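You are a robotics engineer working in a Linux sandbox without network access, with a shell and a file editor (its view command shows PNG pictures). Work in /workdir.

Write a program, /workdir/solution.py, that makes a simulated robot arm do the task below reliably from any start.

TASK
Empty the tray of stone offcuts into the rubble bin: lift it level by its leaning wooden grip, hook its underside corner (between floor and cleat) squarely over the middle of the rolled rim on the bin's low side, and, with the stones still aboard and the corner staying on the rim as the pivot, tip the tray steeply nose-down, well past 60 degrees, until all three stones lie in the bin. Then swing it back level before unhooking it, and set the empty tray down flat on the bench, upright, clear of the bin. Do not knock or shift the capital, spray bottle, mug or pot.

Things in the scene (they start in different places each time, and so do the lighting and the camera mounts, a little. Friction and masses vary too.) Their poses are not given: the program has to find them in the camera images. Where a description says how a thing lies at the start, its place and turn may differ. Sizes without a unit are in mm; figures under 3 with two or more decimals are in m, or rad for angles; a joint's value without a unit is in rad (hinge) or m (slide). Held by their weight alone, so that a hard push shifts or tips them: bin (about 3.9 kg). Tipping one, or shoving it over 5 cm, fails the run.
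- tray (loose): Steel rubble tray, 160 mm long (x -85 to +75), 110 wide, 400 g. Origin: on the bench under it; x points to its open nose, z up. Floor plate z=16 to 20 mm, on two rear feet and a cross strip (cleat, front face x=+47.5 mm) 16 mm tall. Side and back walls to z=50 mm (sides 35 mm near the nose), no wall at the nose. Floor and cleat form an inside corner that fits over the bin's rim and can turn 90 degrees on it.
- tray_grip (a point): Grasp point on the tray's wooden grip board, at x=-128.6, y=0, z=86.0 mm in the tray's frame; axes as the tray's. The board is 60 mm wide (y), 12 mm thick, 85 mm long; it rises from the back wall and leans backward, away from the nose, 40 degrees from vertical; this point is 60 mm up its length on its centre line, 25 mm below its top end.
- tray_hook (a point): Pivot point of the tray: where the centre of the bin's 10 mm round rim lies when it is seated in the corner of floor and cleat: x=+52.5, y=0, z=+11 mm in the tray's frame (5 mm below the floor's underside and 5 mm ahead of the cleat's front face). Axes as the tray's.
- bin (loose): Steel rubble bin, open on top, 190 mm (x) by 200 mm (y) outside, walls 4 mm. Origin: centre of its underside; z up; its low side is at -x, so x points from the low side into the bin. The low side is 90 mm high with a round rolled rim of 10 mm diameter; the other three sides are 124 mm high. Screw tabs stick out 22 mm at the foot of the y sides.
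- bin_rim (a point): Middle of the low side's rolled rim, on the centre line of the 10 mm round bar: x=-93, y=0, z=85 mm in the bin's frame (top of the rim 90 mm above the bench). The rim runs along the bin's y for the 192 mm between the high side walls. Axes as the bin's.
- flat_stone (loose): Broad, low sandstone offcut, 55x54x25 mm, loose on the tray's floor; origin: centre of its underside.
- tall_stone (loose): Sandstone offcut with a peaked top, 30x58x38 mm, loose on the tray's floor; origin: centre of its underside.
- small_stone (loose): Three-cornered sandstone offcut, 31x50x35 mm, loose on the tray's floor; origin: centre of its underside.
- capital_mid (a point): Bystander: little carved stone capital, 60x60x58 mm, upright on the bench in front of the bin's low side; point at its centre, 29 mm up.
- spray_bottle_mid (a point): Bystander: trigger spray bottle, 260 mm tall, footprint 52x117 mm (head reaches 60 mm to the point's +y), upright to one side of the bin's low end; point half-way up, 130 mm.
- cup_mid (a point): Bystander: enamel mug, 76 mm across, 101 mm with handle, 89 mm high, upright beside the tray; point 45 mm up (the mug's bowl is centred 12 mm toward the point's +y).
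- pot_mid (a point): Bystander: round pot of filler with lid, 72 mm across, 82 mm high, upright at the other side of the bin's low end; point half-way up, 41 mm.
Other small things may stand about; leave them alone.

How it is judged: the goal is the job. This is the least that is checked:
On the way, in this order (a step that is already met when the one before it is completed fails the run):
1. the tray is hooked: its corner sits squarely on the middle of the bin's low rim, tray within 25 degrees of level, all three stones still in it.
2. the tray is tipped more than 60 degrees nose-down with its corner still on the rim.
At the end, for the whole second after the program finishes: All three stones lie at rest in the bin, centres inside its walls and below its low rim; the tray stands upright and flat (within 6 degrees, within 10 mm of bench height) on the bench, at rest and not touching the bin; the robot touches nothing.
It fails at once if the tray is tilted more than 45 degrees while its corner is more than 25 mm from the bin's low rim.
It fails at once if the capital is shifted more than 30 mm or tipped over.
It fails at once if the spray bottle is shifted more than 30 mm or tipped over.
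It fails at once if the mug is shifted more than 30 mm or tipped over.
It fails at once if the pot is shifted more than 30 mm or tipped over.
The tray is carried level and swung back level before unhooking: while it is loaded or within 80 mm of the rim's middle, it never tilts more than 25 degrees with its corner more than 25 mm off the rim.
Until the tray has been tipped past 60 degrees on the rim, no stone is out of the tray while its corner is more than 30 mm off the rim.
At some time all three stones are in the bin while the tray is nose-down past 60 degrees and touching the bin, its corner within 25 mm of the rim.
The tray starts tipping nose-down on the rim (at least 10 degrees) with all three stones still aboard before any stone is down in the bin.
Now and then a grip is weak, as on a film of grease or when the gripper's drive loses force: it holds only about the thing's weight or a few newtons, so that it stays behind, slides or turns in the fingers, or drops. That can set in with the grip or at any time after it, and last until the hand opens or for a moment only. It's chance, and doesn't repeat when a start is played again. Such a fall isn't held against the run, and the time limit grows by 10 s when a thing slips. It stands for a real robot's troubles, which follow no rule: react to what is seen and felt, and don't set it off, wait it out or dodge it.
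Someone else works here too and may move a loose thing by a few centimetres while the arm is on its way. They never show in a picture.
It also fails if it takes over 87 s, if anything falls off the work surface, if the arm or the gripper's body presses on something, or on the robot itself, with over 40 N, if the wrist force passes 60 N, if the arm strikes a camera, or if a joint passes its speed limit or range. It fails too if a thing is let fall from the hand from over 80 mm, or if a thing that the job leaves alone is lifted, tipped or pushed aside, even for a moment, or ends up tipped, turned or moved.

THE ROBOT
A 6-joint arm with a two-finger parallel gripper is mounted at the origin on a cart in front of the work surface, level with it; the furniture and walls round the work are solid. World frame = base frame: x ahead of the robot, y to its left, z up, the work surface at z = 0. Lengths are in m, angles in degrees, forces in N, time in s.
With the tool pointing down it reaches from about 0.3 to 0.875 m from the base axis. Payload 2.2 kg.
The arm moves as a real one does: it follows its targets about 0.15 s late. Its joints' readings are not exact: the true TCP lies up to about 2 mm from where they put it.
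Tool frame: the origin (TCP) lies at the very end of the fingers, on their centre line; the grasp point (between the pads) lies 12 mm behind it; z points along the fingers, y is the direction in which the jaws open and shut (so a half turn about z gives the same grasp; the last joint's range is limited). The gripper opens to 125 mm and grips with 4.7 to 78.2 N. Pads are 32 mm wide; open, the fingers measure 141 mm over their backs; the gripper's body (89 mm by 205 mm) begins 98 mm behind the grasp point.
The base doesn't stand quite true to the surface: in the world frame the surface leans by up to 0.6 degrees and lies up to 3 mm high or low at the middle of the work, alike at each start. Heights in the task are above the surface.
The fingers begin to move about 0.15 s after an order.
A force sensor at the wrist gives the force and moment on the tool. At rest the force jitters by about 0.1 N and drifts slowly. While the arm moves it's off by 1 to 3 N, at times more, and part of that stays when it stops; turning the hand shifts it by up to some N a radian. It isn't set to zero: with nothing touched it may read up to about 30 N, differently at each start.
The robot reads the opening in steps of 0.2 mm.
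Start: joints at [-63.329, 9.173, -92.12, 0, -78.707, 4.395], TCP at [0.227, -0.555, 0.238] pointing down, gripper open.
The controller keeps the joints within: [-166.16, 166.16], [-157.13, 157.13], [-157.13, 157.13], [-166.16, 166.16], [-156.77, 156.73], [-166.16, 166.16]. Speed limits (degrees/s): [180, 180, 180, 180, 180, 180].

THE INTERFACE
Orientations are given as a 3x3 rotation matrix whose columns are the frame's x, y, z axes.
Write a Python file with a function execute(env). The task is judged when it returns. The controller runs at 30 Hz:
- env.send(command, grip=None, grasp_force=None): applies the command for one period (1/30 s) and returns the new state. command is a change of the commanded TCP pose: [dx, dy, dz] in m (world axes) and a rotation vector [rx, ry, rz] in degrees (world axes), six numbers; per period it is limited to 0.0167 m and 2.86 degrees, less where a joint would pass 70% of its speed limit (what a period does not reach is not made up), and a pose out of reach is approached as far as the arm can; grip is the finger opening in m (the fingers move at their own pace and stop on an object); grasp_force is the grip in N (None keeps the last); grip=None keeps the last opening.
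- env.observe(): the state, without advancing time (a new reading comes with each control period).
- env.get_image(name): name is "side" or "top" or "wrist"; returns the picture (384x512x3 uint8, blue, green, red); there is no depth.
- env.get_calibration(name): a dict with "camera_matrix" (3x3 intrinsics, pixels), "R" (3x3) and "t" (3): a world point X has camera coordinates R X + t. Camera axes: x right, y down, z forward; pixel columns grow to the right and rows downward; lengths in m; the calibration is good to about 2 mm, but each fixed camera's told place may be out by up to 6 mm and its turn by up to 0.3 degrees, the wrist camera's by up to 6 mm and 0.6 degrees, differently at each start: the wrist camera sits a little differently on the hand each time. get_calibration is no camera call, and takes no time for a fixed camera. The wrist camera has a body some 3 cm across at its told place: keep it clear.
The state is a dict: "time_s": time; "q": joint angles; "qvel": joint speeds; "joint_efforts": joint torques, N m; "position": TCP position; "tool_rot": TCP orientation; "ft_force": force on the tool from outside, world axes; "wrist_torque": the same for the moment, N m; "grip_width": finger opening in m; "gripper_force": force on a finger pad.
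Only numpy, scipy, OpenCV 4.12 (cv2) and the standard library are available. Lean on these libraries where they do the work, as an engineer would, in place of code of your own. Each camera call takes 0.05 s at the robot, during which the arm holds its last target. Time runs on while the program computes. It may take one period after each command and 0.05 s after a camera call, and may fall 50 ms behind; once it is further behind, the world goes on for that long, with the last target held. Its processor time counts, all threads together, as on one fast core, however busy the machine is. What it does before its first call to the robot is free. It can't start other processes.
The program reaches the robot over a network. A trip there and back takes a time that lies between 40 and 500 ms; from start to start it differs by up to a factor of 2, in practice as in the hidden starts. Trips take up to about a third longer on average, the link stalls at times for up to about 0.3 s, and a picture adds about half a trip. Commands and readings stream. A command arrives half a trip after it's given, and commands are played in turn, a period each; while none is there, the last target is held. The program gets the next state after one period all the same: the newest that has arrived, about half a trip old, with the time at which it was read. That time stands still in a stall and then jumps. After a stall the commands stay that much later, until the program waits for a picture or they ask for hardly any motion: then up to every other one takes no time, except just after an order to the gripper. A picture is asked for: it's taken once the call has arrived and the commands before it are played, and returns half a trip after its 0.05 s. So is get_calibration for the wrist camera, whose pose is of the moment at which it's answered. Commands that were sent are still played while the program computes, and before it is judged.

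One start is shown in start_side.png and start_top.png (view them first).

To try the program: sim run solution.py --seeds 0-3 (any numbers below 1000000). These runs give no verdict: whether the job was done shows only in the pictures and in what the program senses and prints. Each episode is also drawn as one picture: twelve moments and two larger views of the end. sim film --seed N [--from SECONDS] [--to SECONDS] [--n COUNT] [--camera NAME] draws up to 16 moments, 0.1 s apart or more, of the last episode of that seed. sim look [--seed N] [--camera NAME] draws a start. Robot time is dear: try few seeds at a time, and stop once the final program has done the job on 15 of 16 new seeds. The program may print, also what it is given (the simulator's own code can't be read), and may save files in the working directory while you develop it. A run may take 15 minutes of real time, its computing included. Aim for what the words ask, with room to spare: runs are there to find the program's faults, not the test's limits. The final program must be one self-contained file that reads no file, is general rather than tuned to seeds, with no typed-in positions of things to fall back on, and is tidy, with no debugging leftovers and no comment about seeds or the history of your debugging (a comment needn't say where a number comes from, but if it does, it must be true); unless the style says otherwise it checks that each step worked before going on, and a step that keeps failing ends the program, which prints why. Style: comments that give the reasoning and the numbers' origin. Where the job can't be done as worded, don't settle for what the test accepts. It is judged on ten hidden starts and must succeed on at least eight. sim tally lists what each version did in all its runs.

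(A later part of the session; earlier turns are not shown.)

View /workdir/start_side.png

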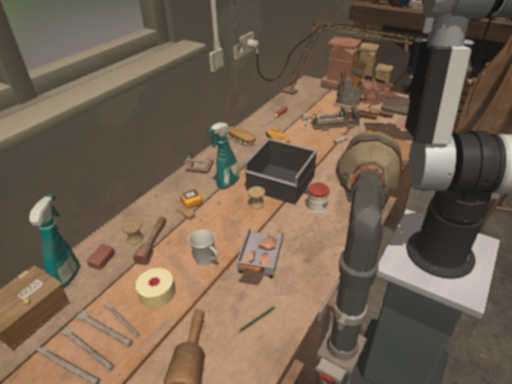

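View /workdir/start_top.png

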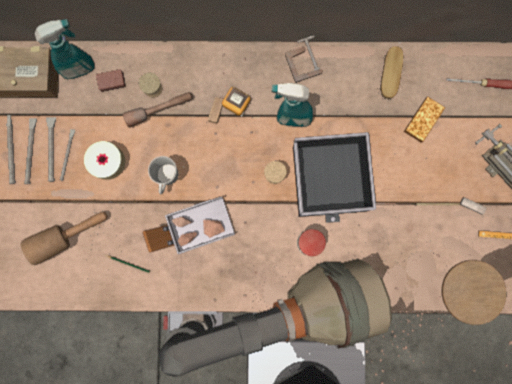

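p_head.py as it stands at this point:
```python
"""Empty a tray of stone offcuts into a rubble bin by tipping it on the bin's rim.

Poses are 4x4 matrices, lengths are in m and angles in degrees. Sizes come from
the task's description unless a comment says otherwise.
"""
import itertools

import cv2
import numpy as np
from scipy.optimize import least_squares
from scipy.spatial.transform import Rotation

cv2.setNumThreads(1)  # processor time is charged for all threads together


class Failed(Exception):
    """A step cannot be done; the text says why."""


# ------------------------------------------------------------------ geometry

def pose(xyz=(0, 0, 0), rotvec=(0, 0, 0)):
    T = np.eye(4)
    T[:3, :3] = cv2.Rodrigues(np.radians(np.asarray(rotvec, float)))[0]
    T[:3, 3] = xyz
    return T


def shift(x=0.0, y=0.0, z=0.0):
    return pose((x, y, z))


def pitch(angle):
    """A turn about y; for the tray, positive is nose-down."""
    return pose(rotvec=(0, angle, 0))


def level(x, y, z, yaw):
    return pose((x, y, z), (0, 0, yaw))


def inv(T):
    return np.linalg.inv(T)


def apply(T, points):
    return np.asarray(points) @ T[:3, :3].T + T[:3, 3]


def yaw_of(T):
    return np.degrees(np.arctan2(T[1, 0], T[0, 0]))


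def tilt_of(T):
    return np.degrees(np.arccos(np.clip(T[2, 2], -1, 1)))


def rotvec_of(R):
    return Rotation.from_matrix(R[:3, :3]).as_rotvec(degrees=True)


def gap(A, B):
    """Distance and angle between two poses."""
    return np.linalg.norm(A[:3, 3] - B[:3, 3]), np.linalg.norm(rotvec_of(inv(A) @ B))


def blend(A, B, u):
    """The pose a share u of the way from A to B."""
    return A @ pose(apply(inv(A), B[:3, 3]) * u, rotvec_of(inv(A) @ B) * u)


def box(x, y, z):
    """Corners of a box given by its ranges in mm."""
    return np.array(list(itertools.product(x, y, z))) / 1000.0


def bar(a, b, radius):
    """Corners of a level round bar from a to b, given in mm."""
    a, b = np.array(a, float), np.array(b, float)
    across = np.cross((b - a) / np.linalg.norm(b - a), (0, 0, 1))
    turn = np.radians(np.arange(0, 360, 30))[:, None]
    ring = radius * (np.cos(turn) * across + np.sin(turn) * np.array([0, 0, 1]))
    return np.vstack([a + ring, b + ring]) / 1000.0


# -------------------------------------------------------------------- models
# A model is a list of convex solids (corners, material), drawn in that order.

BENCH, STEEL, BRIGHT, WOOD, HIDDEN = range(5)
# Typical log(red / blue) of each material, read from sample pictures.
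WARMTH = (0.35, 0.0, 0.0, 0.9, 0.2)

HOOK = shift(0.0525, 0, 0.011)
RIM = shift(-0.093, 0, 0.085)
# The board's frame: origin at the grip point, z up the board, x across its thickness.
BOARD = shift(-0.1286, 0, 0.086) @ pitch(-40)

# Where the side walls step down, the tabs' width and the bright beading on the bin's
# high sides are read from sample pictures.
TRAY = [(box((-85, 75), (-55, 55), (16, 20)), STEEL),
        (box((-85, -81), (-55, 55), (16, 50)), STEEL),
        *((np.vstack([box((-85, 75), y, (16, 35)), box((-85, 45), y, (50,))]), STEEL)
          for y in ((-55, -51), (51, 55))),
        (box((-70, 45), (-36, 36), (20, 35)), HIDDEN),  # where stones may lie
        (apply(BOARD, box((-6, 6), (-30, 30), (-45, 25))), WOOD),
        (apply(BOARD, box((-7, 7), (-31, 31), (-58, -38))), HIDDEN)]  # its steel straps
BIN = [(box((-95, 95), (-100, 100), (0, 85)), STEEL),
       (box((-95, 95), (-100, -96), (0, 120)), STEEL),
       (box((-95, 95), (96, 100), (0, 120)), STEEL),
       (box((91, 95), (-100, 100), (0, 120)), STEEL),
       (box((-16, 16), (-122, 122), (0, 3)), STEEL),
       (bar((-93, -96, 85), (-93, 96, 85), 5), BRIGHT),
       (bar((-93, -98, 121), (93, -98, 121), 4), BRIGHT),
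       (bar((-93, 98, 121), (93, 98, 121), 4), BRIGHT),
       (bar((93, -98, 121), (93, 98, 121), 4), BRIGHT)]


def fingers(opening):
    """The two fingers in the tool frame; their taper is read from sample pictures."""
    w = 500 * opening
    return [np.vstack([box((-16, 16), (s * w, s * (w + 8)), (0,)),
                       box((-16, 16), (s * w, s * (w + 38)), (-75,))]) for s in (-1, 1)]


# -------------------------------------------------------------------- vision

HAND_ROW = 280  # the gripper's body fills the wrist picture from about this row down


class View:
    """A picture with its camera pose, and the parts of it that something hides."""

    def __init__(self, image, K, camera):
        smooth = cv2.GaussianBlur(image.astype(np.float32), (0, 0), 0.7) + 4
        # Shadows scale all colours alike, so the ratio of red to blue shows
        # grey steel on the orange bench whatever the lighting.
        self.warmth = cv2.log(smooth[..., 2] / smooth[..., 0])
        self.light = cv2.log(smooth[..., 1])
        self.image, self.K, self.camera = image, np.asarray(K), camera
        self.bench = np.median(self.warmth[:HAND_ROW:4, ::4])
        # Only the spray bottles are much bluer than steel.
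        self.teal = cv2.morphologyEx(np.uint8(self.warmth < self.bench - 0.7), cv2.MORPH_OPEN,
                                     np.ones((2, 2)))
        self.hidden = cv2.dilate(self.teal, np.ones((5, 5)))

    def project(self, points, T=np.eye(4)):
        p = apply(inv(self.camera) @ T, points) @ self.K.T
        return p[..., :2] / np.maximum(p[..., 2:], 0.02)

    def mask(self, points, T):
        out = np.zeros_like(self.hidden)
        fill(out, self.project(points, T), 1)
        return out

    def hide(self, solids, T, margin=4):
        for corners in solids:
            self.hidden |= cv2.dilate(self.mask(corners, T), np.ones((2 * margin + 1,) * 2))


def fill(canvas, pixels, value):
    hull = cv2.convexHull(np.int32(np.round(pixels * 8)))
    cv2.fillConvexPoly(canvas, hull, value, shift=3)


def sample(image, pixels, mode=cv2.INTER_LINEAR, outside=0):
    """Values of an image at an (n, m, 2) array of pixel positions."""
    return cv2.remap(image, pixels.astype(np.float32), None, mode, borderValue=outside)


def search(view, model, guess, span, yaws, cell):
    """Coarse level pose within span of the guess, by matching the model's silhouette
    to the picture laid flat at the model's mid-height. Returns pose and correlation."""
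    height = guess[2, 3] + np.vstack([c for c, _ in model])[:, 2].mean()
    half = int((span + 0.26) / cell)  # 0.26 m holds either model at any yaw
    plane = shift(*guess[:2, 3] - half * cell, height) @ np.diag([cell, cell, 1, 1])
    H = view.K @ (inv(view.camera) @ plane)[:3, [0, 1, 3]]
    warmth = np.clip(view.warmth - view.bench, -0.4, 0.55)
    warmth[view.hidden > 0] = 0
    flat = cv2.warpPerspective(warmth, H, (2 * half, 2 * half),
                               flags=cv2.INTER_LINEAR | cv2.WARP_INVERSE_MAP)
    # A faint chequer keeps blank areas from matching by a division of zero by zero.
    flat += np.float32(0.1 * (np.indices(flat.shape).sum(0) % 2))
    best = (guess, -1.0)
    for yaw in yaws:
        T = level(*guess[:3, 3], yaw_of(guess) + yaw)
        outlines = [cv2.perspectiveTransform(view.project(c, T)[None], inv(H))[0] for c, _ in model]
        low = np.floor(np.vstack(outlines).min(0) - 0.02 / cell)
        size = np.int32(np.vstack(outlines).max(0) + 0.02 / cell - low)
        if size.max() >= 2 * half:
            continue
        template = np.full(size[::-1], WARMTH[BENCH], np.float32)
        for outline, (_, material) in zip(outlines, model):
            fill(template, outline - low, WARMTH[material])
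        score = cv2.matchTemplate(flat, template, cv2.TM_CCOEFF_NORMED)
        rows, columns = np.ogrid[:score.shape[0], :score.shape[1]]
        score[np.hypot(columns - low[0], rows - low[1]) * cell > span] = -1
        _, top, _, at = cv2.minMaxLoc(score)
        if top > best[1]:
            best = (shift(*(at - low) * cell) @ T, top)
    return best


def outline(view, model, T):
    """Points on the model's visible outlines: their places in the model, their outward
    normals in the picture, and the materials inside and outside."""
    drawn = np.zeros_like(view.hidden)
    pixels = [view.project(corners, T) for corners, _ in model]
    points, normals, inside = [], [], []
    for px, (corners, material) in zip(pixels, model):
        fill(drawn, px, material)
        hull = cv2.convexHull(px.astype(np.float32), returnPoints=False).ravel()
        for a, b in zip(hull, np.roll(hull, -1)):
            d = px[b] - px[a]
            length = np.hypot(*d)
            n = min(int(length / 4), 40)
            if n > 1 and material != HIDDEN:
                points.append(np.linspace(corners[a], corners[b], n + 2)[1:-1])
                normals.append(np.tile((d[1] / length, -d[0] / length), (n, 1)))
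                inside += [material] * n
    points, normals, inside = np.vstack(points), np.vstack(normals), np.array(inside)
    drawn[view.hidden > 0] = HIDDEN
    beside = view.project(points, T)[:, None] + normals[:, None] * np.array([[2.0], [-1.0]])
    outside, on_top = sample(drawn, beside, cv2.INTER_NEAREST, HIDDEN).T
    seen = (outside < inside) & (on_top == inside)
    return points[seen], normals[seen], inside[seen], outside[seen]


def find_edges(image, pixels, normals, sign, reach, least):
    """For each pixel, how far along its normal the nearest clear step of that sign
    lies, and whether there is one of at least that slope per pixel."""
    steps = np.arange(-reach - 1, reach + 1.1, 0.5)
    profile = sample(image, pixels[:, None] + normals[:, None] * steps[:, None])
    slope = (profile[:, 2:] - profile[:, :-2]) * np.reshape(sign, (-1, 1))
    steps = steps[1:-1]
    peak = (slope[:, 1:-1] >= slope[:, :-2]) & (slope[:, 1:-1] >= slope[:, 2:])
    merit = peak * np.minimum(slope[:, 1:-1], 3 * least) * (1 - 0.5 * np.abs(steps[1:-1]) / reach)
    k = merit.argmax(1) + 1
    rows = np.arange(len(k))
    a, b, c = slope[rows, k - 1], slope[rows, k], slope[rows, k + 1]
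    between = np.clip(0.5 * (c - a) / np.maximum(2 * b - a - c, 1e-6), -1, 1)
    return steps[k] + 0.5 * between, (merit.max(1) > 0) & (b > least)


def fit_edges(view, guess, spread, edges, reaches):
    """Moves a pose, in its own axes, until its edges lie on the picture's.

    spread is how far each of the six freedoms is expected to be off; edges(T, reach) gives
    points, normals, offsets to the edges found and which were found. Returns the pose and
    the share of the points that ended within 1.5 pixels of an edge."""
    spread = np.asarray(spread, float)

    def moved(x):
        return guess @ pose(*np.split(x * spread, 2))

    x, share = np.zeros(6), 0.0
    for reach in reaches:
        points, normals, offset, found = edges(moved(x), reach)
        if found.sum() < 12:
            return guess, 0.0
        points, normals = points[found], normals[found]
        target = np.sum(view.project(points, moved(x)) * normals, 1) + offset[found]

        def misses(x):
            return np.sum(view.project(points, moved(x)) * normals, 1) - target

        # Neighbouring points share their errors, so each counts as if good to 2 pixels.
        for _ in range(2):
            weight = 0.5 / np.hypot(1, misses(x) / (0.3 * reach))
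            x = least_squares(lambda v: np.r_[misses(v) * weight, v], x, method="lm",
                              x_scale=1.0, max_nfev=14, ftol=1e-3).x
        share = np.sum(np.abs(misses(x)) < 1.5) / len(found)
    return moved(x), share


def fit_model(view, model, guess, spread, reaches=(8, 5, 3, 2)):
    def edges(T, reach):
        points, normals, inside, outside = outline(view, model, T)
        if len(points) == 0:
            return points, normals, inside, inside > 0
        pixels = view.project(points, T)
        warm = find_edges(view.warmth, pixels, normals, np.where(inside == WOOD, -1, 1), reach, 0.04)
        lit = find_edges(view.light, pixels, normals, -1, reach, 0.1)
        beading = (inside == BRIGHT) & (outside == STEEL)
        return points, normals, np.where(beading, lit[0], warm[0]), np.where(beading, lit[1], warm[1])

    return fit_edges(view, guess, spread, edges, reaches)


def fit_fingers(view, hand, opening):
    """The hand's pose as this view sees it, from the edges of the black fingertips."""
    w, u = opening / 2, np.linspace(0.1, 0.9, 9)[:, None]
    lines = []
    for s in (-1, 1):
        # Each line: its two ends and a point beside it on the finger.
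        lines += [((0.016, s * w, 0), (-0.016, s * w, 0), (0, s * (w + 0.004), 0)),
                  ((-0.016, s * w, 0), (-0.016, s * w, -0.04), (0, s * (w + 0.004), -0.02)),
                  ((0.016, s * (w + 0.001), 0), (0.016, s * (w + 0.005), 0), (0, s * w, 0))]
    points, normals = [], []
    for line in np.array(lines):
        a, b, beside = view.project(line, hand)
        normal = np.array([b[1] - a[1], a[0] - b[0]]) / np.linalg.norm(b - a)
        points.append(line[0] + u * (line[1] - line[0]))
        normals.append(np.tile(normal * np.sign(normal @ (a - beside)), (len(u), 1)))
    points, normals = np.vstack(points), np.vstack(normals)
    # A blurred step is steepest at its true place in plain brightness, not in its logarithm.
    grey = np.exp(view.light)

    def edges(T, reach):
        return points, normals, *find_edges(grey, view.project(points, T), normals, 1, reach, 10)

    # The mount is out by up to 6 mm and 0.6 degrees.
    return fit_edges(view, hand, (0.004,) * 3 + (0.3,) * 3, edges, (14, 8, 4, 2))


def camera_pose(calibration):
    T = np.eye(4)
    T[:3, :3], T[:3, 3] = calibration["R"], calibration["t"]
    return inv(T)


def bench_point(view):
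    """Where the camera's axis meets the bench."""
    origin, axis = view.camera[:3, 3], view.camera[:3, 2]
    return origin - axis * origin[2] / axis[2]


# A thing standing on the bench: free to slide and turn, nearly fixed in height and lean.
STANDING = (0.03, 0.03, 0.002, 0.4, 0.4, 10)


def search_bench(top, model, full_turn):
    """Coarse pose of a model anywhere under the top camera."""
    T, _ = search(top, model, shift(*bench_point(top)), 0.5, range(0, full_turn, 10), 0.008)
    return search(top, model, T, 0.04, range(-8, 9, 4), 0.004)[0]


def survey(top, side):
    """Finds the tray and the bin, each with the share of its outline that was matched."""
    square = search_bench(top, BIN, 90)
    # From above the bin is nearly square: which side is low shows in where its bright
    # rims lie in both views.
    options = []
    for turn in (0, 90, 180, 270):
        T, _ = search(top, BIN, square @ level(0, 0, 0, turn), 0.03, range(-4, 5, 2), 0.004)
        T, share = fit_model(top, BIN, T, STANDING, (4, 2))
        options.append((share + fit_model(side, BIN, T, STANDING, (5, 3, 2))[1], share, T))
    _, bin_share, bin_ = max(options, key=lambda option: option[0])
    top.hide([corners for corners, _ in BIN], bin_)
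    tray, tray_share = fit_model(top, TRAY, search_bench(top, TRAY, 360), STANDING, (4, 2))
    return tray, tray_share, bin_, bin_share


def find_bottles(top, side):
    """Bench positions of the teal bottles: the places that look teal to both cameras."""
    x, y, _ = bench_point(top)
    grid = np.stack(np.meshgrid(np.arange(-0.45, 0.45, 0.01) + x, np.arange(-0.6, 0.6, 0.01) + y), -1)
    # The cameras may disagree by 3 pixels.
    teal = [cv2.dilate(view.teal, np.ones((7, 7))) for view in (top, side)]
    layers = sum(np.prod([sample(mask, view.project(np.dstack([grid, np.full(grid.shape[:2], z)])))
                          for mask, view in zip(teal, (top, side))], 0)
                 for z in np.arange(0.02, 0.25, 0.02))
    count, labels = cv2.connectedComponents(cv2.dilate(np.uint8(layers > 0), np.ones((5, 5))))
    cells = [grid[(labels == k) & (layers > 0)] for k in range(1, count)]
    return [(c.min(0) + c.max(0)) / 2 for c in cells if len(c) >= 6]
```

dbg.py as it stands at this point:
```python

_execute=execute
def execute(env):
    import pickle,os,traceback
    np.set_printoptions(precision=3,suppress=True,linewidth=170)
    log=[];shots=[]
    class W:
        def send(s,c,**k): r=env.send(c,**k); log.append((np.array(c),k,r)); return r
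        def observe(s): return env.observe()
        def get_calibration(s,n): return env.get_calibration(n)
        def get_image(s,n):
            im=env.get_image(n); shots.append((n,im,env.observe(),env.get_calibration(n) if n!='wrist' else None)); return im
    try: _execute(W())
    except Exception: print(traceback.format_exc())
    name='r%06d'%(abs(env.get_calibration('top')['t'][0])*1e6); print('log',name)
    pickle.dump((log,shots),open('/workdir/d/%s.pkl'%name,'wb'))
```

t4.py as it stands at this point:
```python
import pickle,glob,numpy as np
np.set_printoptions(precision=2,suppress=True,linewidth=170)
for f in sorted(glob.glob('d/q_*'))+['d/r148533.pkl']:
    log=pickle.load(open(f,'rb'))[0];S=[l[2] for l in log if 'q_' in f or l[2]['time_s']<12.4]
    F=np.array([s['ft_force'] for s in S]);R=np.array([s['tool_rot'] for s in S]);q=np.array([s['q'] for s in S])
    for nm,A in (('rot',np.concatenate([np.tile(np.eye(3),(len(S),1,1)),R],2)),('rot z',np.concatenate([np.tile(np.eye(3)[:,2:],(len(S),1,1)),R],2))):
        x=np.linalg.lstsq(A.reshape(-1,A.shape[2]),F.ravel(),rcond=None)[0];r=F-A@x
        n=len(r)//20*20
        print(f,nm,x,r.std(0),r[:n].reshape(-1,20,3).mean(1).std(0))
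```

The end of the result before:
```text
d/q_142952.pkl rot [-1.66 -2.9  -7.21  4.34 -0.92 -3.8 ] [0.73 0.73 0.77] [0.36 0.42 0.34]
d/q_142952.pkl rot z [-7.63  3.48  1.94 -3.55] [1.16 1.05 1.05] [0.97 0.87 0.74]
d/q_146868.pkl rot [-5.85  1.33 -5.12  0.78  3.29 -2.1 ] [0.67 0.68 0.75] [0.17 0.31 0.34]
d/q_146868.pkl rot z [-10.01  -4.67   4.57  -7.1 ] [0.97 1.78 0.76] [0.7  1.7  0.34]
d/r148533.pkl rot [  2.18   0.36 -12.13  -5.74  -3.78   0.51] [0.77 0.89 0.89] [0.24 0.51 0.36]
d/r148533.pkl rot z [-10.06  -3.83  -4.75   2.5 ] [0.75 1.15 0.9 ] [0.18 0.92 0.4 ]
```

```bash
cd /workdir; python3 - <<'E'
s=open('p_head.py').read()
s=s.replace('''        beading = (inside == BRIGHT) & (outside == STEEL)
        return points, normals, np.where(beading, lit[0], warm[0]), np.where(beading, lit[1], warm[1])
''','''        # Steel in front of the dark bin shows by its brightness, not by its colour.
        behind = sample(view.warmth, (pixels + normals * (reach + 1))[:, None])[:, 0]
        on_steel = (outside == STEEL) | (~warm[1] & (behind < view.bench - 0.15))
        return points, normals, *(np.where(on_steel & (inside != WOOD), *pair)
                                  for pair in zip(lit, warm))
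''')
s=s.replace('''def blend(A, B, u):
    """The pose a share u of the way from A to B."""
    return A @ pose(apply(inv(A), B[:3, 3]) * u, rotvec_of(inv(A) @ B) * u)
''','''def blend(A, B, u):
    """The pose a share u of the way from A to B."""
    return A @ pose(apply(inv(A), B[:3, 3]) * u, rotvec_of(inv(A) @ B) * u)


def raised(T, height):
    return shift(z=height - T[2, 3]) @ T
''')
s=s.replace('''    """A step cannot be done; the text says why."""
''','''    """The job cannot go on; the text says why."""


class Setback(Exception):
    """A step did not work, but it can be tried again; the text says why."""


class Slipped(Setback):
    """The tray is no longer held firmly where it was gripped."""
''')
s+='''

def stone_area(view, region, T, height):
    """Area of sandstone colour within a steel region, reckoned at the given height in T."""
    inside = cv2.erode(view.mask(region, T), np.ones((5, 5))) & (view.hidden == 0)
    if not inside.any():
        return 0.0
    steel = np.percentile(view.warmth[inside > 0], 25)
    stone = cv2.morphologyEx(inside & (view.warmth > steel + 0.3), cv2.MORPH_OPEN, np.ones((4, 4)))
    square = box((-5, 5), (-5, 5), (1000 * height,)) + (*region.mean(0)[:2], 0)
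    pixels = cv2.contourArea(cv2.convexHull(np.float32(view.project(square, T))))
    return stone.sum() / pixels * 0.01 ** 2
'''
open('p_head.py','w').write(s)
E
cat > p_body.py <<'E'


# ----------------------------------------------------------------------- arm

RATE = 30
UP = np.array([0.0, 0.0, 1.0])


def smooth_path(marks, values, ramp):
    """One row per control period along straight legs that reach each value at its time,
    averaged over the ramp time so that the start, the corners and the stop are soft."""
    window = np.hanning(int(ramp * RATE) + 2)[1:-1]
    times = np.arange(1 - len(window), marks[-1] * RATE + len(window)) / RATE
    return np.column_stack([np.convolve(np.interp(times, marks, column), window / window.sum(), "valid")
                            for column in np.transpose(values)])


class Arm:
    """Streams smooth motions, keeps the commanded pose, and reads the wrist force."""

    def __init__(self, env):
        self.env = env
        self.state = env.observe()
        self.target = self.hand
        self.watch = None  # called after each period; may raise to end a motion
        self.readings = [self.state]
        self.offset = np.zeros(6)

    @property
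    def hand(self):
        T = shift(*self.state["position"])
        T[:3, :3] = self.state["tool_rot"]
        return T

    @property
    def time(self):
        return self.state["time_s"]

    def learn_offset(self):
        """The force sensor's offset is part constant and part turning with the hand.
        Fits both parts to the readings so far, which must all be of an empty hand."""
        rows = np.vstack([np.c_[np.eye(3), s["tool_rot"]] for s in self.readings])
        forces = np.concatenate([s["ft_force"] for s in self.readings])
        self.offset = np.linalg.lstsq(rows, forces, rcond=1e-3)[0]

    def force(self, periods=3):
        """Force on the hand from outside, averaged over the last periods."""
        return np.mean([s["ft_force"] - self.offset[:3] - s["tool_rot"] @ self.offset[3:]
                        for s in self.readings[-periods:]], 0)

    def step(self, T, **gripper):
        command = np.r_[T[:3, 3] - self.target[:3, 3], rotvec_of(T @ inv(self.target))]
        self.state = self.env.send(command, **gripper)
        self.readings.append(self.state)
        self.target = T
        if self.watch:
            self.watch()

    def hold(self, seconds, **gripper):
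        self.step(self.target, **gripper)
        for _ in range(int(seconds * RATE)):
            self.step(self.target)

    def settle(self):
        """Waits until the readings, which come late, show the arm at rest on its target."""
        for _ in range(RATE):
            self.step(self.target)
            if gap(self.hand, self.target)[0] < 0.0015 and np.abs(self.state["qvel"]).max() < 0.6:
                return

    def move(self, *way, speed=0.3, turn=45, ramp=0.5, frame=np.eye(4)):
        """Takes a frame fixed to the hand through the given poses."""
        way = [self.target @ frame, *way]
        legs = [max(d / speed, a / turn, 1e-3) for d, a in map(gap, way, way[1:])]
        values = [np.r_[T[:3, 3], rotvec_of(T @ inv(way[0]))] for T in way]
        start = shift(*-way[0][:3, 3]) @ way[0]
        for row in smooth_path(np.r_[0, np.cumsum(legs)], values, ramp):
            self.step(pose(row[:3], row[3:]) @ start @ inv(frame))

    def touch(self, direction, travel, speed=0.005, firm=2.0):
        """Creeps along a direction until something resists, and stays where that began."""
        before = self.force(6)
        for i in range(int((travel / speed + 0.5) * RATE)):  # the last readings come 0.5 s late
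            self.step(shift(*direction * speed / RATE * (i < travel / speed * RATE)) @ self.target)
            if (before - self.force()) @ direction > firm:
                overrun = (self.target[:3, 3] - self.hand[:3, 3]) @ direction
                self.move(shift(*-direction * overrun) @ self.target, ramp=0.15)
                return True
        return False

    def picture(self, name):
        image = self.env.get_image(name)
        self.state = self.env.observe()
        return image


# ------------------------------------------------------------------ planning

# Fingers pointing down the board, jaws across its thickness, camera on the tray's +y side.
# The pads then take the tray's moment by their length rather than by friction.
POINTING_DOWN = np.array([[0, 1, 0, 0], [1, 0, 0, 0], [0, 0, -1, 0], [0, 0, 0, 1.0]])
DEPTH = 0.022  # fingertips past the grip point: 47 mm of board is held, the straps stay clear
ENTRY = 0.058  # straight way of the fingers onto the board, from 11 mm beyond its end
# From a fit of the arm's links to its readings: shoulder height, wrist to TCP, and
# the longest shoulder-to-wrist distance, 0.948 m, less a margin from the stretched elbow.
SHOULDER, TOOL_LENGTH, REACH = 0.340, 0.393, 0.915
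CARRY = 0.102  # the tray's feet clear the 89 mm mug, the tallest thing but bottle and bin
TRAVEL = 0.32  # the empty hand clears the 260 mm bottle and the extractor hood by the base
STANDOFF = 0.07  # hook short of the rim for the last look: room for a bin that was moved


def choose_grasp(tray):
    """The hand's pose in the tray's frame, leaning sideways only as far as reach demands."""
    def stretch(grasp):
        wrist = apply(tray @ grasp, (0, 0, -TOOL_LENGTH - ENTRY))
        return np.linalg.norm(wrist - SHOULDER * UP)

    grasps = [BOARD @ pose(rotvec=(lean, 0, 0)) @ shift(z=-DEPTH) @ POINTING_DOWN
              for lean in sorted(range(-20, 21, 4), key=abs)]
    return next((g for g in grasps if stretch(g) < REACH), min(grasps, key=stretch))


def plan_carry(start, end, bin_, bottles):
    """Level tray poses from start to end round what is too tall to pass over."""
    walls = apply(bin_, [(x, y, 0) for x in np.linspace(-0.095, 0.095, 5) for y in (-0.1, 0.1)])
    centres = np.vstack([walls, *[(*b, 0) for b in bottles]])
    radii = np.r_[np.zeros(len(walls)), np.full(len(bottles), 0.065)]

    def clearance(T):
        # Tray and gripper body together: x from -0.30 to the nose, the tray's width.
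        outside = np.abs(apply(inv(T), centres)[:, :2] - (-0.1125, 0)) - (0.1875, 0.055)
        return np.min(np.linalg.norm(np.maximum(outside, 0), axis=1) - radii)

    wanted = min(0.035, clearance(start), clearance(end)) - 0.002
    middle = blend(start, end, 0.5)
    best, most = middle, -np.inf
    for dx, dy in sorted(itertools.product(np.arange(-4, 5) * 0.03, repeat=2), key=np.linalg.norm):
        via = middle @ shift(dx, dy)
        least = min(clearance(blend(T, via, u)) for T in (start, end) for u in np.linspace(0.15, 1, 6))
        if least > most:
            best, most = via, least
        if least >= wanted:
            break
    if most < min(0, wanted):
        raise Failed("no clear way for the tray past the bottle and the bin")
    return best, end


# ----------------------------------------------------------------------- job

OPEN = 0.056  # 22 mm of play on each side of the board
GRIP_FORCE = 75
TIP = 76  # well past 60 degrees, short of the 90 that the corner allows
MATCHED = 0.55  # share of an outline that must be found; right fits give 0.7 or more
TRAY_ON_BOARD = [(apply(inv(BOARD), corners), material) for corners, material in TRAY]
TRAY_FLOOR = box((-78, 70), (-48, 48), (20,))
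BIN_MOUTH = box((-86, 88), (-92, 92), (85,))
CRUMB = 0.0002  # m2: a quarter of the smallest stone's footprint


class Job:
    def __init__(self, env):
        self.arm = arm = Arm(env)
        fixed = []
        for name in ("top", "side"):
            told = env.get_calibration(name)
            fixed.append(View(arm.picture(name), told["camera_matrix"], camera_pose(told)))
        told = env.get_calibration("wrist")
        arm.state = env.observe()
        self.K, self.mount = told["camera_matrix"], inv(arm.hand) @ camera_pose(told)
        self.tray, tray_share, self.bin, bin_share = survey(*fixed)
        if min(tray_share, bin_share) < MATCHED:
            raise Failed("the top camera does not show the tray and the bin")
        self.bottles = find_bottles(*fixed)
        self.home = None  # where the tray stood: a place known to be free
        self.held = None  # the tray's pose in the hand
        self.pivot = None  # while hooked: the hook's level pose on the rim
        self.angle = 0.0  # while hooked: how far the tray is tipped
        self.width = self.load = None
        self.emptied = False
        D("survey", ps(self.tray), tray_share, ps(self.bin), bin_share, self.bottles)

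    # ---- seeing

    def look(self):
        arm = self.arm
        arm.hold(0.3)  # the arm follows 0.15 s late and then settles
        view = View(arm.picture("wrist"), self.K, arm.hand @ self.mount)
        view.hide(fingers(arm.state["grip_width"]), arm.hand)
        view.hidden[HAND_ROW:] = 1
        return view

    def locate(self, view, model, guess, spread=STANDING):
        """Refits a standing thing, searching about its last place in case it was moved."""
        near, _ = search(view, model, guess, 0.08, range(-25, 26, 5), 0.004)
        T, share = max((fit_model(view, model, T, spread) for T in (guess, near)), key=lambda f: f[1])
        D("bin" if model is BIN else "tray", ps(T), share)
        return level(*T[:3, 3], yaw_of(T)), share

    def see_held(self, view):
        """The tray's pose in the hand; it can only slide and turn between the pads."""
        best = (self.held, 0.0)
        for slide in (0, 0.012, 0.024, 0.036):
            guess = self.arm.hand @ self.held @ BOARD @ shift(z=-slide)
            T, share = fit_model(view, TRAY_ON_BOARD, guess, (0.001, 0.008, 0.008, 5, 1, 1))
            if share > best[1] + 0.05:
                best = (inv(self.arm.hand) @ T @ inv(BOARD), share)
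            if share > 0.8:
                break
        D("held", ps(inv(self.held) @ best[0]), best[1])
        return best

    def check_held(self, view):
        seen, share = self.see_held(view)
        moved, turned = gap(seen, self.held)
        if share > MATCHED and (moved > 0.006 or turned > 4):
            self.held = seen
            raise Slipped(f"the tray moved {1000 * moved:.0f} mm in the fingers")

    # ---- feeling

    def watch_free(self):
        if np.linalg.norm(self.arm.force()) > 18:  # well above the sensor's error in motion
            raise Setback("the hand ran into something")

    def watch_grip(self):
        state = self.arm.state
        if abs(state["grip_width"] - self.width) > 0.002 or state["gripper_force"] < GRIP_FORCE / 3:
            raise Slipped("the fingers lost their hold on the board")
        if np.linalg.norm(self.arm.force()) > 30:
            raise Setback("the tray ran into something")

    # ---- steps

    @property
    def carried(self):
        """The tray's commanded pose."""
        return self.arm.target @ self.held

    def carry(self, *way, **pace):
        self.arm.move(*way, frame=self.held, **pace)

    def inspect_bin(self):
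        """Swings out over the bin, calibrates the wrist camera and measures the bin."""
        arm = self.arm
        over = raised(self.bin @ shift(-0.02, -0.04) @ POINTING_DOWN, TRAVEL)
        via = raised(blend(arm.target, over, 0.35), TRAVEL)
        via[:2, 3] *= np.hypot(*arm.target[:2, 3]) / np.hypot(*via[:2, 3])  # an arc round the base
        arm.move(via, over, speed=0.4, turn=60, ramp=0.6)
        view = self.look()
        # The arm starts a little sagged below its target; now that it has moved, they agree.
        arm.target = arm.hand
        seen, share = fit_fingers(view, arm.hand, arm.state["grip_width"])
        D("fingers", ps(inv(arm.hand) @ seen), share)
        if share > MATCHED:
            self.mount = inv(seen) @ view.camera
            view.camera = arm.hand @ self.mount
        fits = [self.locate(view, BIN, self.bin)]
        if fits[0][1] < 0.9:
            fits += [self.locate(view, BIN, self.bin @ level(0, 0, 0, turn)) for turn in (90, 180, 270)]
        self.bin, share = max(fits, key=lambda f: f[1])
        if share < MATCHED:
            raise Failed("the wrist camera does not show the bin")

    def find_tray(self):
        """Looks at the tray from just above its board."""
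        arm = self.arm
        arm.hold(0, grip=OPEN)
        for height in (0.15, 0.24):
            above = self.tray @ shift(-0.135, -0.01, height) @ pitch(-25) @ POINTING_DOWN
            far = np.hypot(*(above - arm.target)[:2, 3]) > 0.12
            way = [raised(arm.target, TRAVEL), raised(above, TRAVEL)] if far else []
            arm.move(*way, above, speed=0.35, turn=60)
            tray, share = self.locate(self.look(), TRAY, self.tray)
            if share > MATCHED:
                self.tray = tray
                return
        raise Failed("the tray is not standing where it should be")

    def grip(self):
        arm = self.arm
        grasp = choose_grasp(self.tray)
        arm.watch = self.watch_free
        arm.move(self.tray @ grasp @ shift(z=-ENTRY), self.tray @ grasp, speed=0.09, ramp=0.4)
        tray, share = self.locate(self.look(), TRAY, self.tray, (0.03, 0.03, 0.0005, 0.4, 0.4, 10))
        if not self.arm.offset.any() or self.home is None:
            arm.learn_offset()
        moved, turned = gap(tray @ BOARD, self.tray @ BOARD)
        if share < MATCHED or moved > 0.012 or turned > 6:
            raise Setback("the board is not where it was between the fingers")
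        self.tray = tray
        if moved > 0.002:
            arm.move(tray @ grasp, speed=0.05, ramp=0.3)
        arm.watch = None
        arm.hold(0.5, grip=0.0, grasp_force=GRIP_FORCE)
        for _ in range(RATE):
            arm.step(arm.target)
            if np.ptp([s["grip_width"] for s in arm.readings[-5:]]) < 0.0003 < OPEN - arm.state["grip_width"]:
                break
        self.width = arm.state["grip_width"]
        if abs(self.width - 0.012) > 0.003:
            raise Setback("the fingers did not close on the board")
        self.held = inv(grasp)
        if self.home is None:
            self.home = tray
        arm.watch = self.watch_grip

    def lift(self):
        """Lifts the tray just clear of the bench and checks that it came along."""
        self.carry(shift(z=0.015) @ self.tray, speed=0.05, ramp=0.4)
        view = self.look()
        seen, share = self.see_held(view)
        moved, turned = gap(seen, self.held)
        self.arm.hold(0.1)
        self.load = self.arm.force(3)
        D("load", self.load, stone_area(view, TRAY_FLOOR, self.arm.hand @ seen, 0.04) * 1e6)
        if share > MATCHED:
            self.held = seen
        # The empty tray weighs 3.9 N.
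        if self.load[2] > -2.5 or share < MATCHED or moved > 0.007 or turned > 4:
            raise Slipped("the tray did not come up with the hand")

    def carry_to(self, end, *then):
        start = level(*self.carried[:2, 3], CARRY, yaw_of(self.carried))
        way = plan_carry(start, raised(end, CARRY), self.bin, self.bottles)
        D("via", ps(inv(blend(start, way[1], .5)) @ way[0]))
        # About 0.07 g at the corners, far too little to slide a stone.
        self.carry(start, *way, *then, speed=0.15, turn=30)

    def hook(self):
        arm = self.arm
        for _ in range(3):
            before = self.bin
            self.carry_to(self.bin @ RIM @ inv(HOOK) @ shift(-STANDOFF))
            view = self.look()
            self.check_held(view)
            view.hide([corners for corners, _ in TRAY], arm.hand @ self.held)
            # Its height is known better from the view straight above it.
            bin_, share = self.locate(view, BIN, self.bin, (0.03, 0.03, 0.0002, 0.2, 0.2, 10))
            if share > MATCHED:
                self.bin = bin_
                if gap(before @ RIM, bin_ @ RIM)[0] < 0.02:
                    break
        else:
            raise Failed("the bin's rim cannot be made out")
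        seat = self.bin @ RIM @ inv(HOOK)
        # The floor reaches 22 mm past the hook: land on it, then slide up to the cleat.
        self.carry(seat @ shift(-0.008, 0, 0.02), seat @ shift(-0.008, 0, 0.005), speed=0.09, ramp=0.4)
        arm.settle()
        arm.hold(0.15)
        self.load = arm.force(6)
        self.pivot = self.carried @ HOOK
        if not arm.touch(-UP, 0.013):
            raise Setback("the tray's floor did not meet the rim")
        arm.hold(0.4)
        if not arm.touch(seat[:3, 0], 0.018):
            raise Setback("the cleat did not meet the rim")
        self.pivot = self.carried @ HOOK
        miss = apply(inv(self.bin @ RIM), self.pivot[:3, 3])
        D("hooked", miss * 1000, self.load)
        if np.abs(miss).max() > 0.007:
            raise Setback("the tray stopped short of its seat on the rim")

    def rim_force(self):
        """The rim's push on the cleat and on the floor."""
        # The stones, a good third of the load, slide out at about 25 to 55 degrees.
        gone = 1.0 if self.emptied else np.clip((self.angle - 25) / 30, 0, 1)
        weight = self.load + gone * max(0.0, -self.load[2] - 4.2) * UP
        push = (self.arm.force() - weight) @ (self.arm.hand @ self.held)[:3, :3]
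        return np.array([-push[0], push[2]])

    def swing(self, angle, rate, dwell=0.0):
        """Turns the tray about the rim, yielding so that the corner stays lightly seated."""
        marks = np.cumsum([0, abs(angle - self.angle) / rate + 1e-3, dwell + 1e-3])
        start, give = self.pivot, np.zeros(3)
        for self.angle, in smooth_path(marks, [[self.angle], [angle], [angle]], 0.7):
            cleat, floor = np.clip(self.rim_force() - 3.5, -4, 12)
            # 0.3 mm/s per N on a contact of 3 N/mm settles in a second, twice the delay.
            give += pitch(self.angle)[:3, :3] @ (-cleat, 0, floor) * 0.0003 / RATE
            self.pivot = start @ shift(*give)
            if np.linalg.norm(give) > 0.012:
                raise Slipped("the corner did not stay seated on the rim")
            self.arm.step(self.pivot @ pitch(self.angle) @ inv(self.held @ HOOK))
            if int(self.arm.time * 30) % 30 == 0: D("  swing", round(self.angle), self.rim_force(), give * 1000)

    def pour(self):
        for angle in (TIP, TIP + 6, TIP + 6):
            self.swing(angle, 17, dwell=0.6)
            view = self.look()
            tray = self.arm.hand @ self.held
            left = stone_area(view, TRAY_FLOOR, tray, 0.04)
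            D("left", left * 1e6, self.rim_force())
            if left < CRUMB:
                self.emptied = True
                return
            self.swing(angle - 25, 30)  # a stone that is wedged at the nose gets room to turn
        raise Failed("a stone stays in the tray")

    def unhook(self):
        self.swing(0, 24)
        self.check_held(self.look())
        seat = self.carried
        self.pivot = None
        self.carry(seat @ shift(-0.006, 0, 0.018), raised(seat @ shift(-0.05), CARRY), speed=0.08, ramp=0.4)

    def put_down(self, place):
        """Lowers the tray, which is over the place, until the bench bears it, and lets go."""
        arm = self.arm
        self.carry(shift(z=0.006) @ place, speed=0.12)
        arm.settle()
        arm.hold(0.1)
        if not arm.touch(-UP, 0.016, speed=0.007):
            raise Setback("the tray did not meet the bench")
        D("down", ps(self.carried))
        self.tray = level(*self.carried[:2, 3], place[2, 3], yaw_of(self.carried))
        self.let_go()

    def let_go(self):
        arm = self.arm
        arm.watch, self.held, self.pivot, self.angle = None, None, None, 0.0
        arm.hold(0.6, grip=OPEN)
        clear = arm.target @ shift(z=-ENTRY)
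        arm.move(clear, shift(z=0.03) @ clear, speed=0.1, ramp=0.4)

    def recover(self):
        arm = self.arm
        arm.watch = None
        if self.held is None:
            return self.let_go()
        D("recover", arm.state["grip_width"], arm.state["gripper_force"], arm.force(), ps(self.carried))
        if self.carried[2, 3] < 0.03:
            return self.put_down(self.tray)
        for _ in range(3):
            self.see_held(self.look())
        raise Failed("no recovery yet")

    def confirm(self):
        tray, share = self.locate(self.look(), TRAY, self.tray)
        if share < MATCHED:
            raise Failed("the tray is not seen standing flat on the bench")

    def run(self):
        self.inspect_bin()
        for _ in range(4):
            try:
                self.find_tray()
                if self.home is None:
                    self.arm.learn_offset()
                self.grip()
                self.lift()
                if not self.emptied:
                    self.hook()
                    self.pour()
                    self.unhook()
                self.carry_to(self.home)
                self.put_down(self.home)
                return self.confirm()
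            except Setback as trouble:
                print(f"{self.arm.time:.1f} s: {trouble}")
                self.recover()
        raise Failed("too many setbacks")


def execute(env):
    try:
        Job(env).run()
        print("Done: the stones are in the bin and the tray is back on the bench.")
    except Failed as reason:
        print(f"Stopped: {reason}.")
E
python3 - <<'E'
s=open('dbg.py').read()
s=s.replace("_execute=execute\n","_execute=execute\nENV=[]\ndef D(*a): print('%.1f'%ENV[0].observe()['time_s'],*[('%.2f'%x if isinstance(x,float) else x) for x in a])\n").replace("    log=[];","    ENV[:]=[env];log=[];").replace("precision=3","precision=2")
open('dbg.py','w').write(s)
E
cat p_head.py p_body.py dv.py dbg.py > test.py; sim run test.py --seeds 1,13,27,30
```

```text
seed 1: ran (42.85 s, 0.44 s of it while the program computed)
  peaks (forces smoothed over 0.04 s; joint_speed as a share of its limit): {'wrist_N': 9.94, 'joint_speed': 0.42}
  printed:
    1.4 survey [483.1 254.5 0.1 | 0.0 0.0 -84.1] 0.83 [561.3 -37.4 -0.5 | -0.0 -0.0 -57.7] 0.99 [array([0.66, 0.11]), array([0.92, 0.65])]
    4.5 fingers [-1.9 -4.5 -2.2 | 0.0 -0.0 -0.0] 0.93
    4.6 bin [566.3 -45.8 -1.6 | 0.1 0.0 -57.7] 1.00
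    7.9 tray [489.1 246.0 -1.0 | -0.0 0.4 -84.0] 0.89
    10.3 tray [488.5 245.5 -1.1 | 0.0 0.4 -84.2] 0.93
    12.7 held [-1.7 -1.0 0.5 | -0.6 0.4 -0.2] 0.94
    12.9 load [ 0.04 -0.27 -5.92] 3570.79
    12.9 via [0.0 0.0 0.0 | 0.0 0.0 -0.0]
    15.7 held [-0.1 -1.5 0.6 | -1.0 -0.2 -0.8] 0.93
    15.8 bin [567.7 -46.7 -1.7 | 0.0 0.0 -57.4] 0.99
    22.2 hooked [-1.09  0.   -0.56] [ 0.21 -0.15 -6.03]
    23.0   swing 7 [-0.24  3.46] [-0.41  0.    0.62]
    24.0   swing 24 [0.68 1.75] [ 0.43  0.   -0.07]
    25.0   swing 41 [0.64 0.62] [ 0.71  0.   -0.88]
    26.0   swing 58 [5.78 0.94] [ 0.18  0.   -1.4 ]
    27.0   swing 75 [12.47  1.36] [-0.95  0.    0.32]
    28.0   swing 76 [ 7.   -0.46] [-2.35  0.    2.18]
    28.9 left 254.08 [ 1.18 -0.54]
    29.0   swing 76 [ 0.62 -0.54] [-0.13  0.   -0.14]
    30.0   swing 54 [0.54 1.29] [-0.66  0.   -1.36]
    31.0   swing 54 [1.   3.72] [ 0.21  0.   -0.32]
    32.0   swing 71 [3.3  4.06] [ 0.71  0.   -0.68]
    33.0   swing 82 [12.4   4.35] [0.85 0.   0.59]
    34.4 left 254.08 [2.48 0.74]
    35.0   swing 76 [ 0.61 -0.42] [-0.57  0.   -0.55]
    35.0   swing 75 [ 0.48 -0.23] [-0.6   0.   -0.59]
    36.0   swing 57 [1.41 1.37] [-0.97  0.   -1.71]
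    36.0   swing 57 [1.13 1.  ] [-0.01  0.   -0.03]
    37.0   swing 68 [2.32 4.36] [ 0.18  0.   -0.71]
    37.0   swing 68 [2.3  4.54] [ 0.2   0.   -0.72]
    38.0   swing 82 [9.79 5.45] [0.54 0.   0.03]
    38.0   swing 82 [9.99 5.52] [0.55 0.   0.1 ]
    39.7 left 262.02 [2.74 1.83]
    40.0   swing 80 [ 0.68 -0.09] [-0.31  0.   -0.33]
    41.0   swing 57 [1.38 1.04] [-0.88  0.   -1.55]
    Stopped: a stone stays in the tray.
    log r142952
seed 13: ran (41.33 s, 0.45 s of it while the program computed)
  peaks (forces smoothed over 0.04 s; joint_speed as a share of its limit): {'wrist_N': 9.0, 'joint_speed': 0.3}
  printed:
    1.1 survey [470.4 296.1 0.1 | -0.0 0.0 -102.0] 0.86 [701.9 -14.5 -0.1 | 0.2 0.0 -85.3] 1.00 [array([0.52, 0.03]), array([0.49, 0.13]), array([0.93, 0.65])]
    4.3 fingers [0.6 3.1 -3.3 | -0.0 -0.0 0.1] 0.94
    4.3 bin [700.1 -17.6 -1.1 | 0.3 0.0 -85.3] 1.00
    7.5 tray [468.0 292.0 -0.2 | -0.0 0.2 -101.5] 0.86
    9.8 tray [467.3 292.1 -0.2 | 0.0 -0.0 -101.4] 0.92
    12.0 held [-1.7 -0.9 1.6 | 0.0 0.1 0.1] 0.93
    12.1 load [ 0.04 -0.41 -5.92] 3496.16
    12.1 via [-30.0 30.0 0.0 | 0.0 0.0 0.0]
    15.6 held [-2.6 0.9 3.9 | 0.3 -0.2 0.3] 0.92
    15.7 bin [699.8 -21.2 -1.0 | 0.0 0.0 -85.5] 0.95
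    21.0 hooked [-3.92  0.    0.84] [ 0.15 -0.46 -5.8 ]
    22.0   swing 10 [-0.09  2.47] [-0.02  0.    0.25]
    22.0   swing 11 [-0.02  2.16] [0.01 0.   0.23]
    23.0   swing 27 [0.66 0.49] [ 0.66  0.   -0.82]
    24.0   swing 44 [5.35 3.15] [ 0.63  0.   -1.38]
    25.0   swing 61 [12.54  2.89] [-0.38  0.   -0.06]
    26.0   swing 76 [ 1.39 -0.42] [-1.58  0.    0.34]
    26.0   swing 76 [ 0.8  -0.53] [-1.61  0.    0.31]
    27.6 left 336.70 [0.97 0.84]
    28.0   swing 73 [1.13 1.61] [-0.18  0.   -0.38]
    29.0   swing 51 [0.8  4.43] [ 0.02  0.   -0.88]
    30.0   swing 59 [4.55 7.28] [ 0.81  0.   -0.11]
    31.0   swing 76 [6.98 3.85] [1.11 0.   0.71]
    32.0   swing 82 [ 2.5  -0.29] [0.46 0.   1.31]
    33.0 left 336.70 [ 0.62 -0.29]
    34.0   swing 63 [0.58 1.9 ] [-0.73  0.   -1.13]
    35.0   swing 59 [1.32 4.54] [ 0.28  0.   -0.17]
    36.0   swing 75 [6.41 6.21] [1.09 0.   0.92]
    37.0   swing 82 [4.09 0.75] [0.99 0.   2.  ]
    38.1 left 336.70 [0.48 0.  ]
    39.0   swing 66 [0.16 0.73] [-0.68  0.   -1.02]
    Stopped: a stone stays in the tray.
    log r156950
seed 27: ran (40.11 s, 0.42 s of it while the program computed)
  peaks (forces smoothed over 0.04 s; joint_speed as a share of its limit): {'wrist_N': 9.35, 'joint_speed': 0.36}
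  printed:
    1.3 survey [546.0 277.5 0.1 | -0.0 0.0 -93.0] 0.87 [551.9 -25.3 -0.1 | 0.0 -0.0 -82.5] 1.00 [array([0.69, 0.06]), array([0.93, 0.65])]
    4.4 fingers [1.2 3.8 0.7 | -0.0 -0.0 0.0] 0.98
    4.4 bin [550.7 -25.7 -2.1 | 0.1 -0.0 -82.8] 1.00
    7.6 tray [545.0 278.0 -0.0 | 0.0 0.2 -92.5] 0.91
    9.9 tray [544.2 278.4 0.0 | 0.0 0.0 -92.7] 0.93
    12.2 held [-2.0 -0.6 1.9 | -0.3 0.2 -0.0] 0.96
    12.3 load [-0.27 -0.3  -5.94] 4094.48
    12.3 via [0.0 0.0 0.0 | 0.0 0.0 -0.0]
    14.8 held [-0.3 -0.6 1.2 | -0.9 -0.2 -0.6] 0.97
    14.9 bin [551.2 -30.7 -2.0 | -0.0 -0.0 -82.6] 0.95
    19.7 hooked [-6.55  0.    1.92] [-0.11 -0.1  -5.6 ]
    20.0   swing 0 [9.06 7.58] [-0.42  0.    0.33]
    21.0   swing 16 [0.11 0.73] [-0.23  0.    0.25]
    22.0   swing 33 [0.54 0.93] [ 0.24  0.   -0.92]
    23.0   swing 50 [4.34 0.41] [-0.07  0.   -1.78]
    24.0   swing 67 [ 4.34 -0.59] [-1.21  0.   -1.44]
    25.0   swing 76 [10.58  2.15] [-2.33  0.   -0.76]
    26.3 left 481.69 [5.1 1.8]
    27.0   swing 66 [0.39 2.84] [-0.11  0.   -0.65]
    27.0   swing 65 [0.72 3.  ] [-0.11  0.   -0.69]
    28.0   swing 51 [1.25 5.78] [ 0.13  0.   -0.03]
    28.0   swing 51 [1.99 6.49] [ 0.17  0.   -0.04]
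    29.0   swing 64 [4.9  6.34] [1.07 0.   0.29]
    29.0   swing 65 [5.04 6.1 ] [1.09 0.   0.31]
    30.0   swing 81 [3.2  1.23] [1.18 0.   0.88]
    30.0   swing 81 [2.94 1.35] [1.16 0.   0.88]
    31.0   swing 82 [ 0.46 -0.33] [0.21 0.   0.27]
    31.8 left 481.69 [0.71 0.03]
    32.0   swing 82 [0.7  0.47] [-0.17  0.   -0.19]
    32.0   swing 82 [0.62 0.45] [-0.2   0.   -0.22]
    33.0   swing 59 [3.16 3.66] [-0.51  0.   -0.27]
    33.0   swing 58 [2.53 3.56] [-0.51  0.   -0.27]
    34.0   swing 62 [1.94 5.58] [ 0.53  0.   -0.16]
    34.0   swing 62 [2.62 6.08] [ 0.56  0.   -0.16]
    35.0   swing 78 [8.05 5.06] [1.25 0.   1.03]
    35.0   swing 79 [7.72 5.27] [1.26 0.   1.08]
    36.0   swing 82 [ 0.89 -0.64] [0.72 0.   1.23]
    36.0   swing 82 [ 0.94 -0.65] [0.69 0.   1.2 ]
    37.0 left 469.45 [ 0.67 -0.64]
    37.0   swing 82 [ 0.75 -0.48] [-0.07  0.   -0.07]
    38.0   swing 62 [0.7  1.51] [-0.75  0.   -0.84]
    38.0   swing 61 [0.45 1.33] [-0.76  0.   -0.87]
    Stopped: a stone stays in the tray.
    log r103731
seed 30: ran (44.48 s, 0.6 s of it while the program computed)
  peaks (forces smoothed over 0.04 s; joint_speed as a share of its limit): {'wrist_N': 8.93, 'joint_speed': 0.35}
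  printed:
    1.6 survey [440.2 246.2 0.1 | -0.0 0.0 -54.6] 0.80 [540.9 -61.1 -0.7 | -0.0 -0.1 -70.3] 1.00 [array([0.67, 0.03]), array([0.92, 0.65])]
    4.6 fingers [-1.9 -0.6 0.7 | 0.0 -0.0 -0.0] 0.96
    4.7 bin [547.8 -56.5 -2.5 | 0.1 0.0 -70.5] 1.00
    8.0 tray [447.3 251.2 -0.6 | -0.0 0.2 -54.6] 0.83
    10.5 tray [447.1 250.5 -0.6 | 0.0 0.5 -54.3] 0.93
    12.9 held [-1.1 -0.8 -1.3 | 0.1 0.6 0.2] 0.96
    13.0 load [ 0.02 -0.21 -6.32] 3748.67
    13.0 via [0.0 0.0 0.0 | 0.0 0.0 0.0]
    15.8 held [-1.4 0.9 2.0 | 0.7 0.0 0.5] 0.94
    15.9 bin [547.6 -53.0 -2.6 | 0.1 0.1 -70.2] 0.86
    23.7 hooked [ 4.8 -0.  -1. ] [ 0.05 -0.12 -6.16]
    24.0   swing 0 [8.77 6.4 ] [-0.35  0.    0.23]
    24.0   swing 0 [8.58 6.36] [-0.41  0.    0.26]
    25.0   swing 15 [-0.38  0.55] [-0.31  0.    0.08]
    25.0   swing 16 [-0.18  0.43] [-0.28  0.    0.04]
    26.0   swing 32 [6.93 3.27] [-0.31  0.   -0.55]
    26.0   swing 33 [6.64 3.26] [-0.34  0.   -0.53]
    27.0   swing 49 [ 4.15 -0.86] [-1.24  0.   -0.35]
    27.0   swing 50 [ 3.9  -1.14] [-1.28  0.   -0.37]
    28.0   swing 66 [ 4.95 -0.82] [-2.34  0.   -0.83]
    28.0   swing 67 [ 5.18 -0.79] [-2.39  0.   -0.84]
    29.0   swing 76 [11.08 -0.28] [-3.79  0.    0.8 ]
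    29.0   swing 76 [11.18 -0.36] [-3.84  0.    0.87]
    30.4 left 272.90 [ 3.34 -1.5 ]
    31.0   swing 69 [-0.05 -0.87] [-0.54  0.   -0.71]
    32.0   swing 51 [0.23 1.46] [ 0.01  0.   -0.04]
    33.0   swing 62 [1.24 3.8 ] [ 0.28  0.   -0.76]
    34.0   swing 79 [9.79 3.47] [ 0.35  0.   -0.21]
    35.0   swing 82 [7.7  1.17] [-0.18  0.    1.53]
    36.0 left 268.73 [ 1.34 -1.  ]
    37.0   swing 63 [-0.16 -0.53] [-0.89  0.   -1.23]
    38.0   swing 59 [0.79 2.75] [ 0.01  0.   -0.36]
    39.0   swing 75 [3.32 3.57] [ 0.41  0.   -0.82]
    40.0   swing 82 [9.23 2.97] [0.41 0.   0.44]
    41.3 left 260.40 [ 0.65 -1.01]
    42.0   swing 71 [-0.06 -0.06] [-0.71  0.   -0.9 ]
    42.0   swing 70 [-0.45 -0.16] [-0.73  0.   -0.95]
    Stopped: a stone stays in the tray.
    log r128719
seed 1 drawn, picture: /workdir/pics/film_8_1.png
seed 13 drawn, picture: /workdir/pics/film_8_13.png
seed 27 drawn, picture: /workdir/pics/film_8_27.png
seed 30 drawn, picture: /workdir/pics/film_8_30.png
4 run
```

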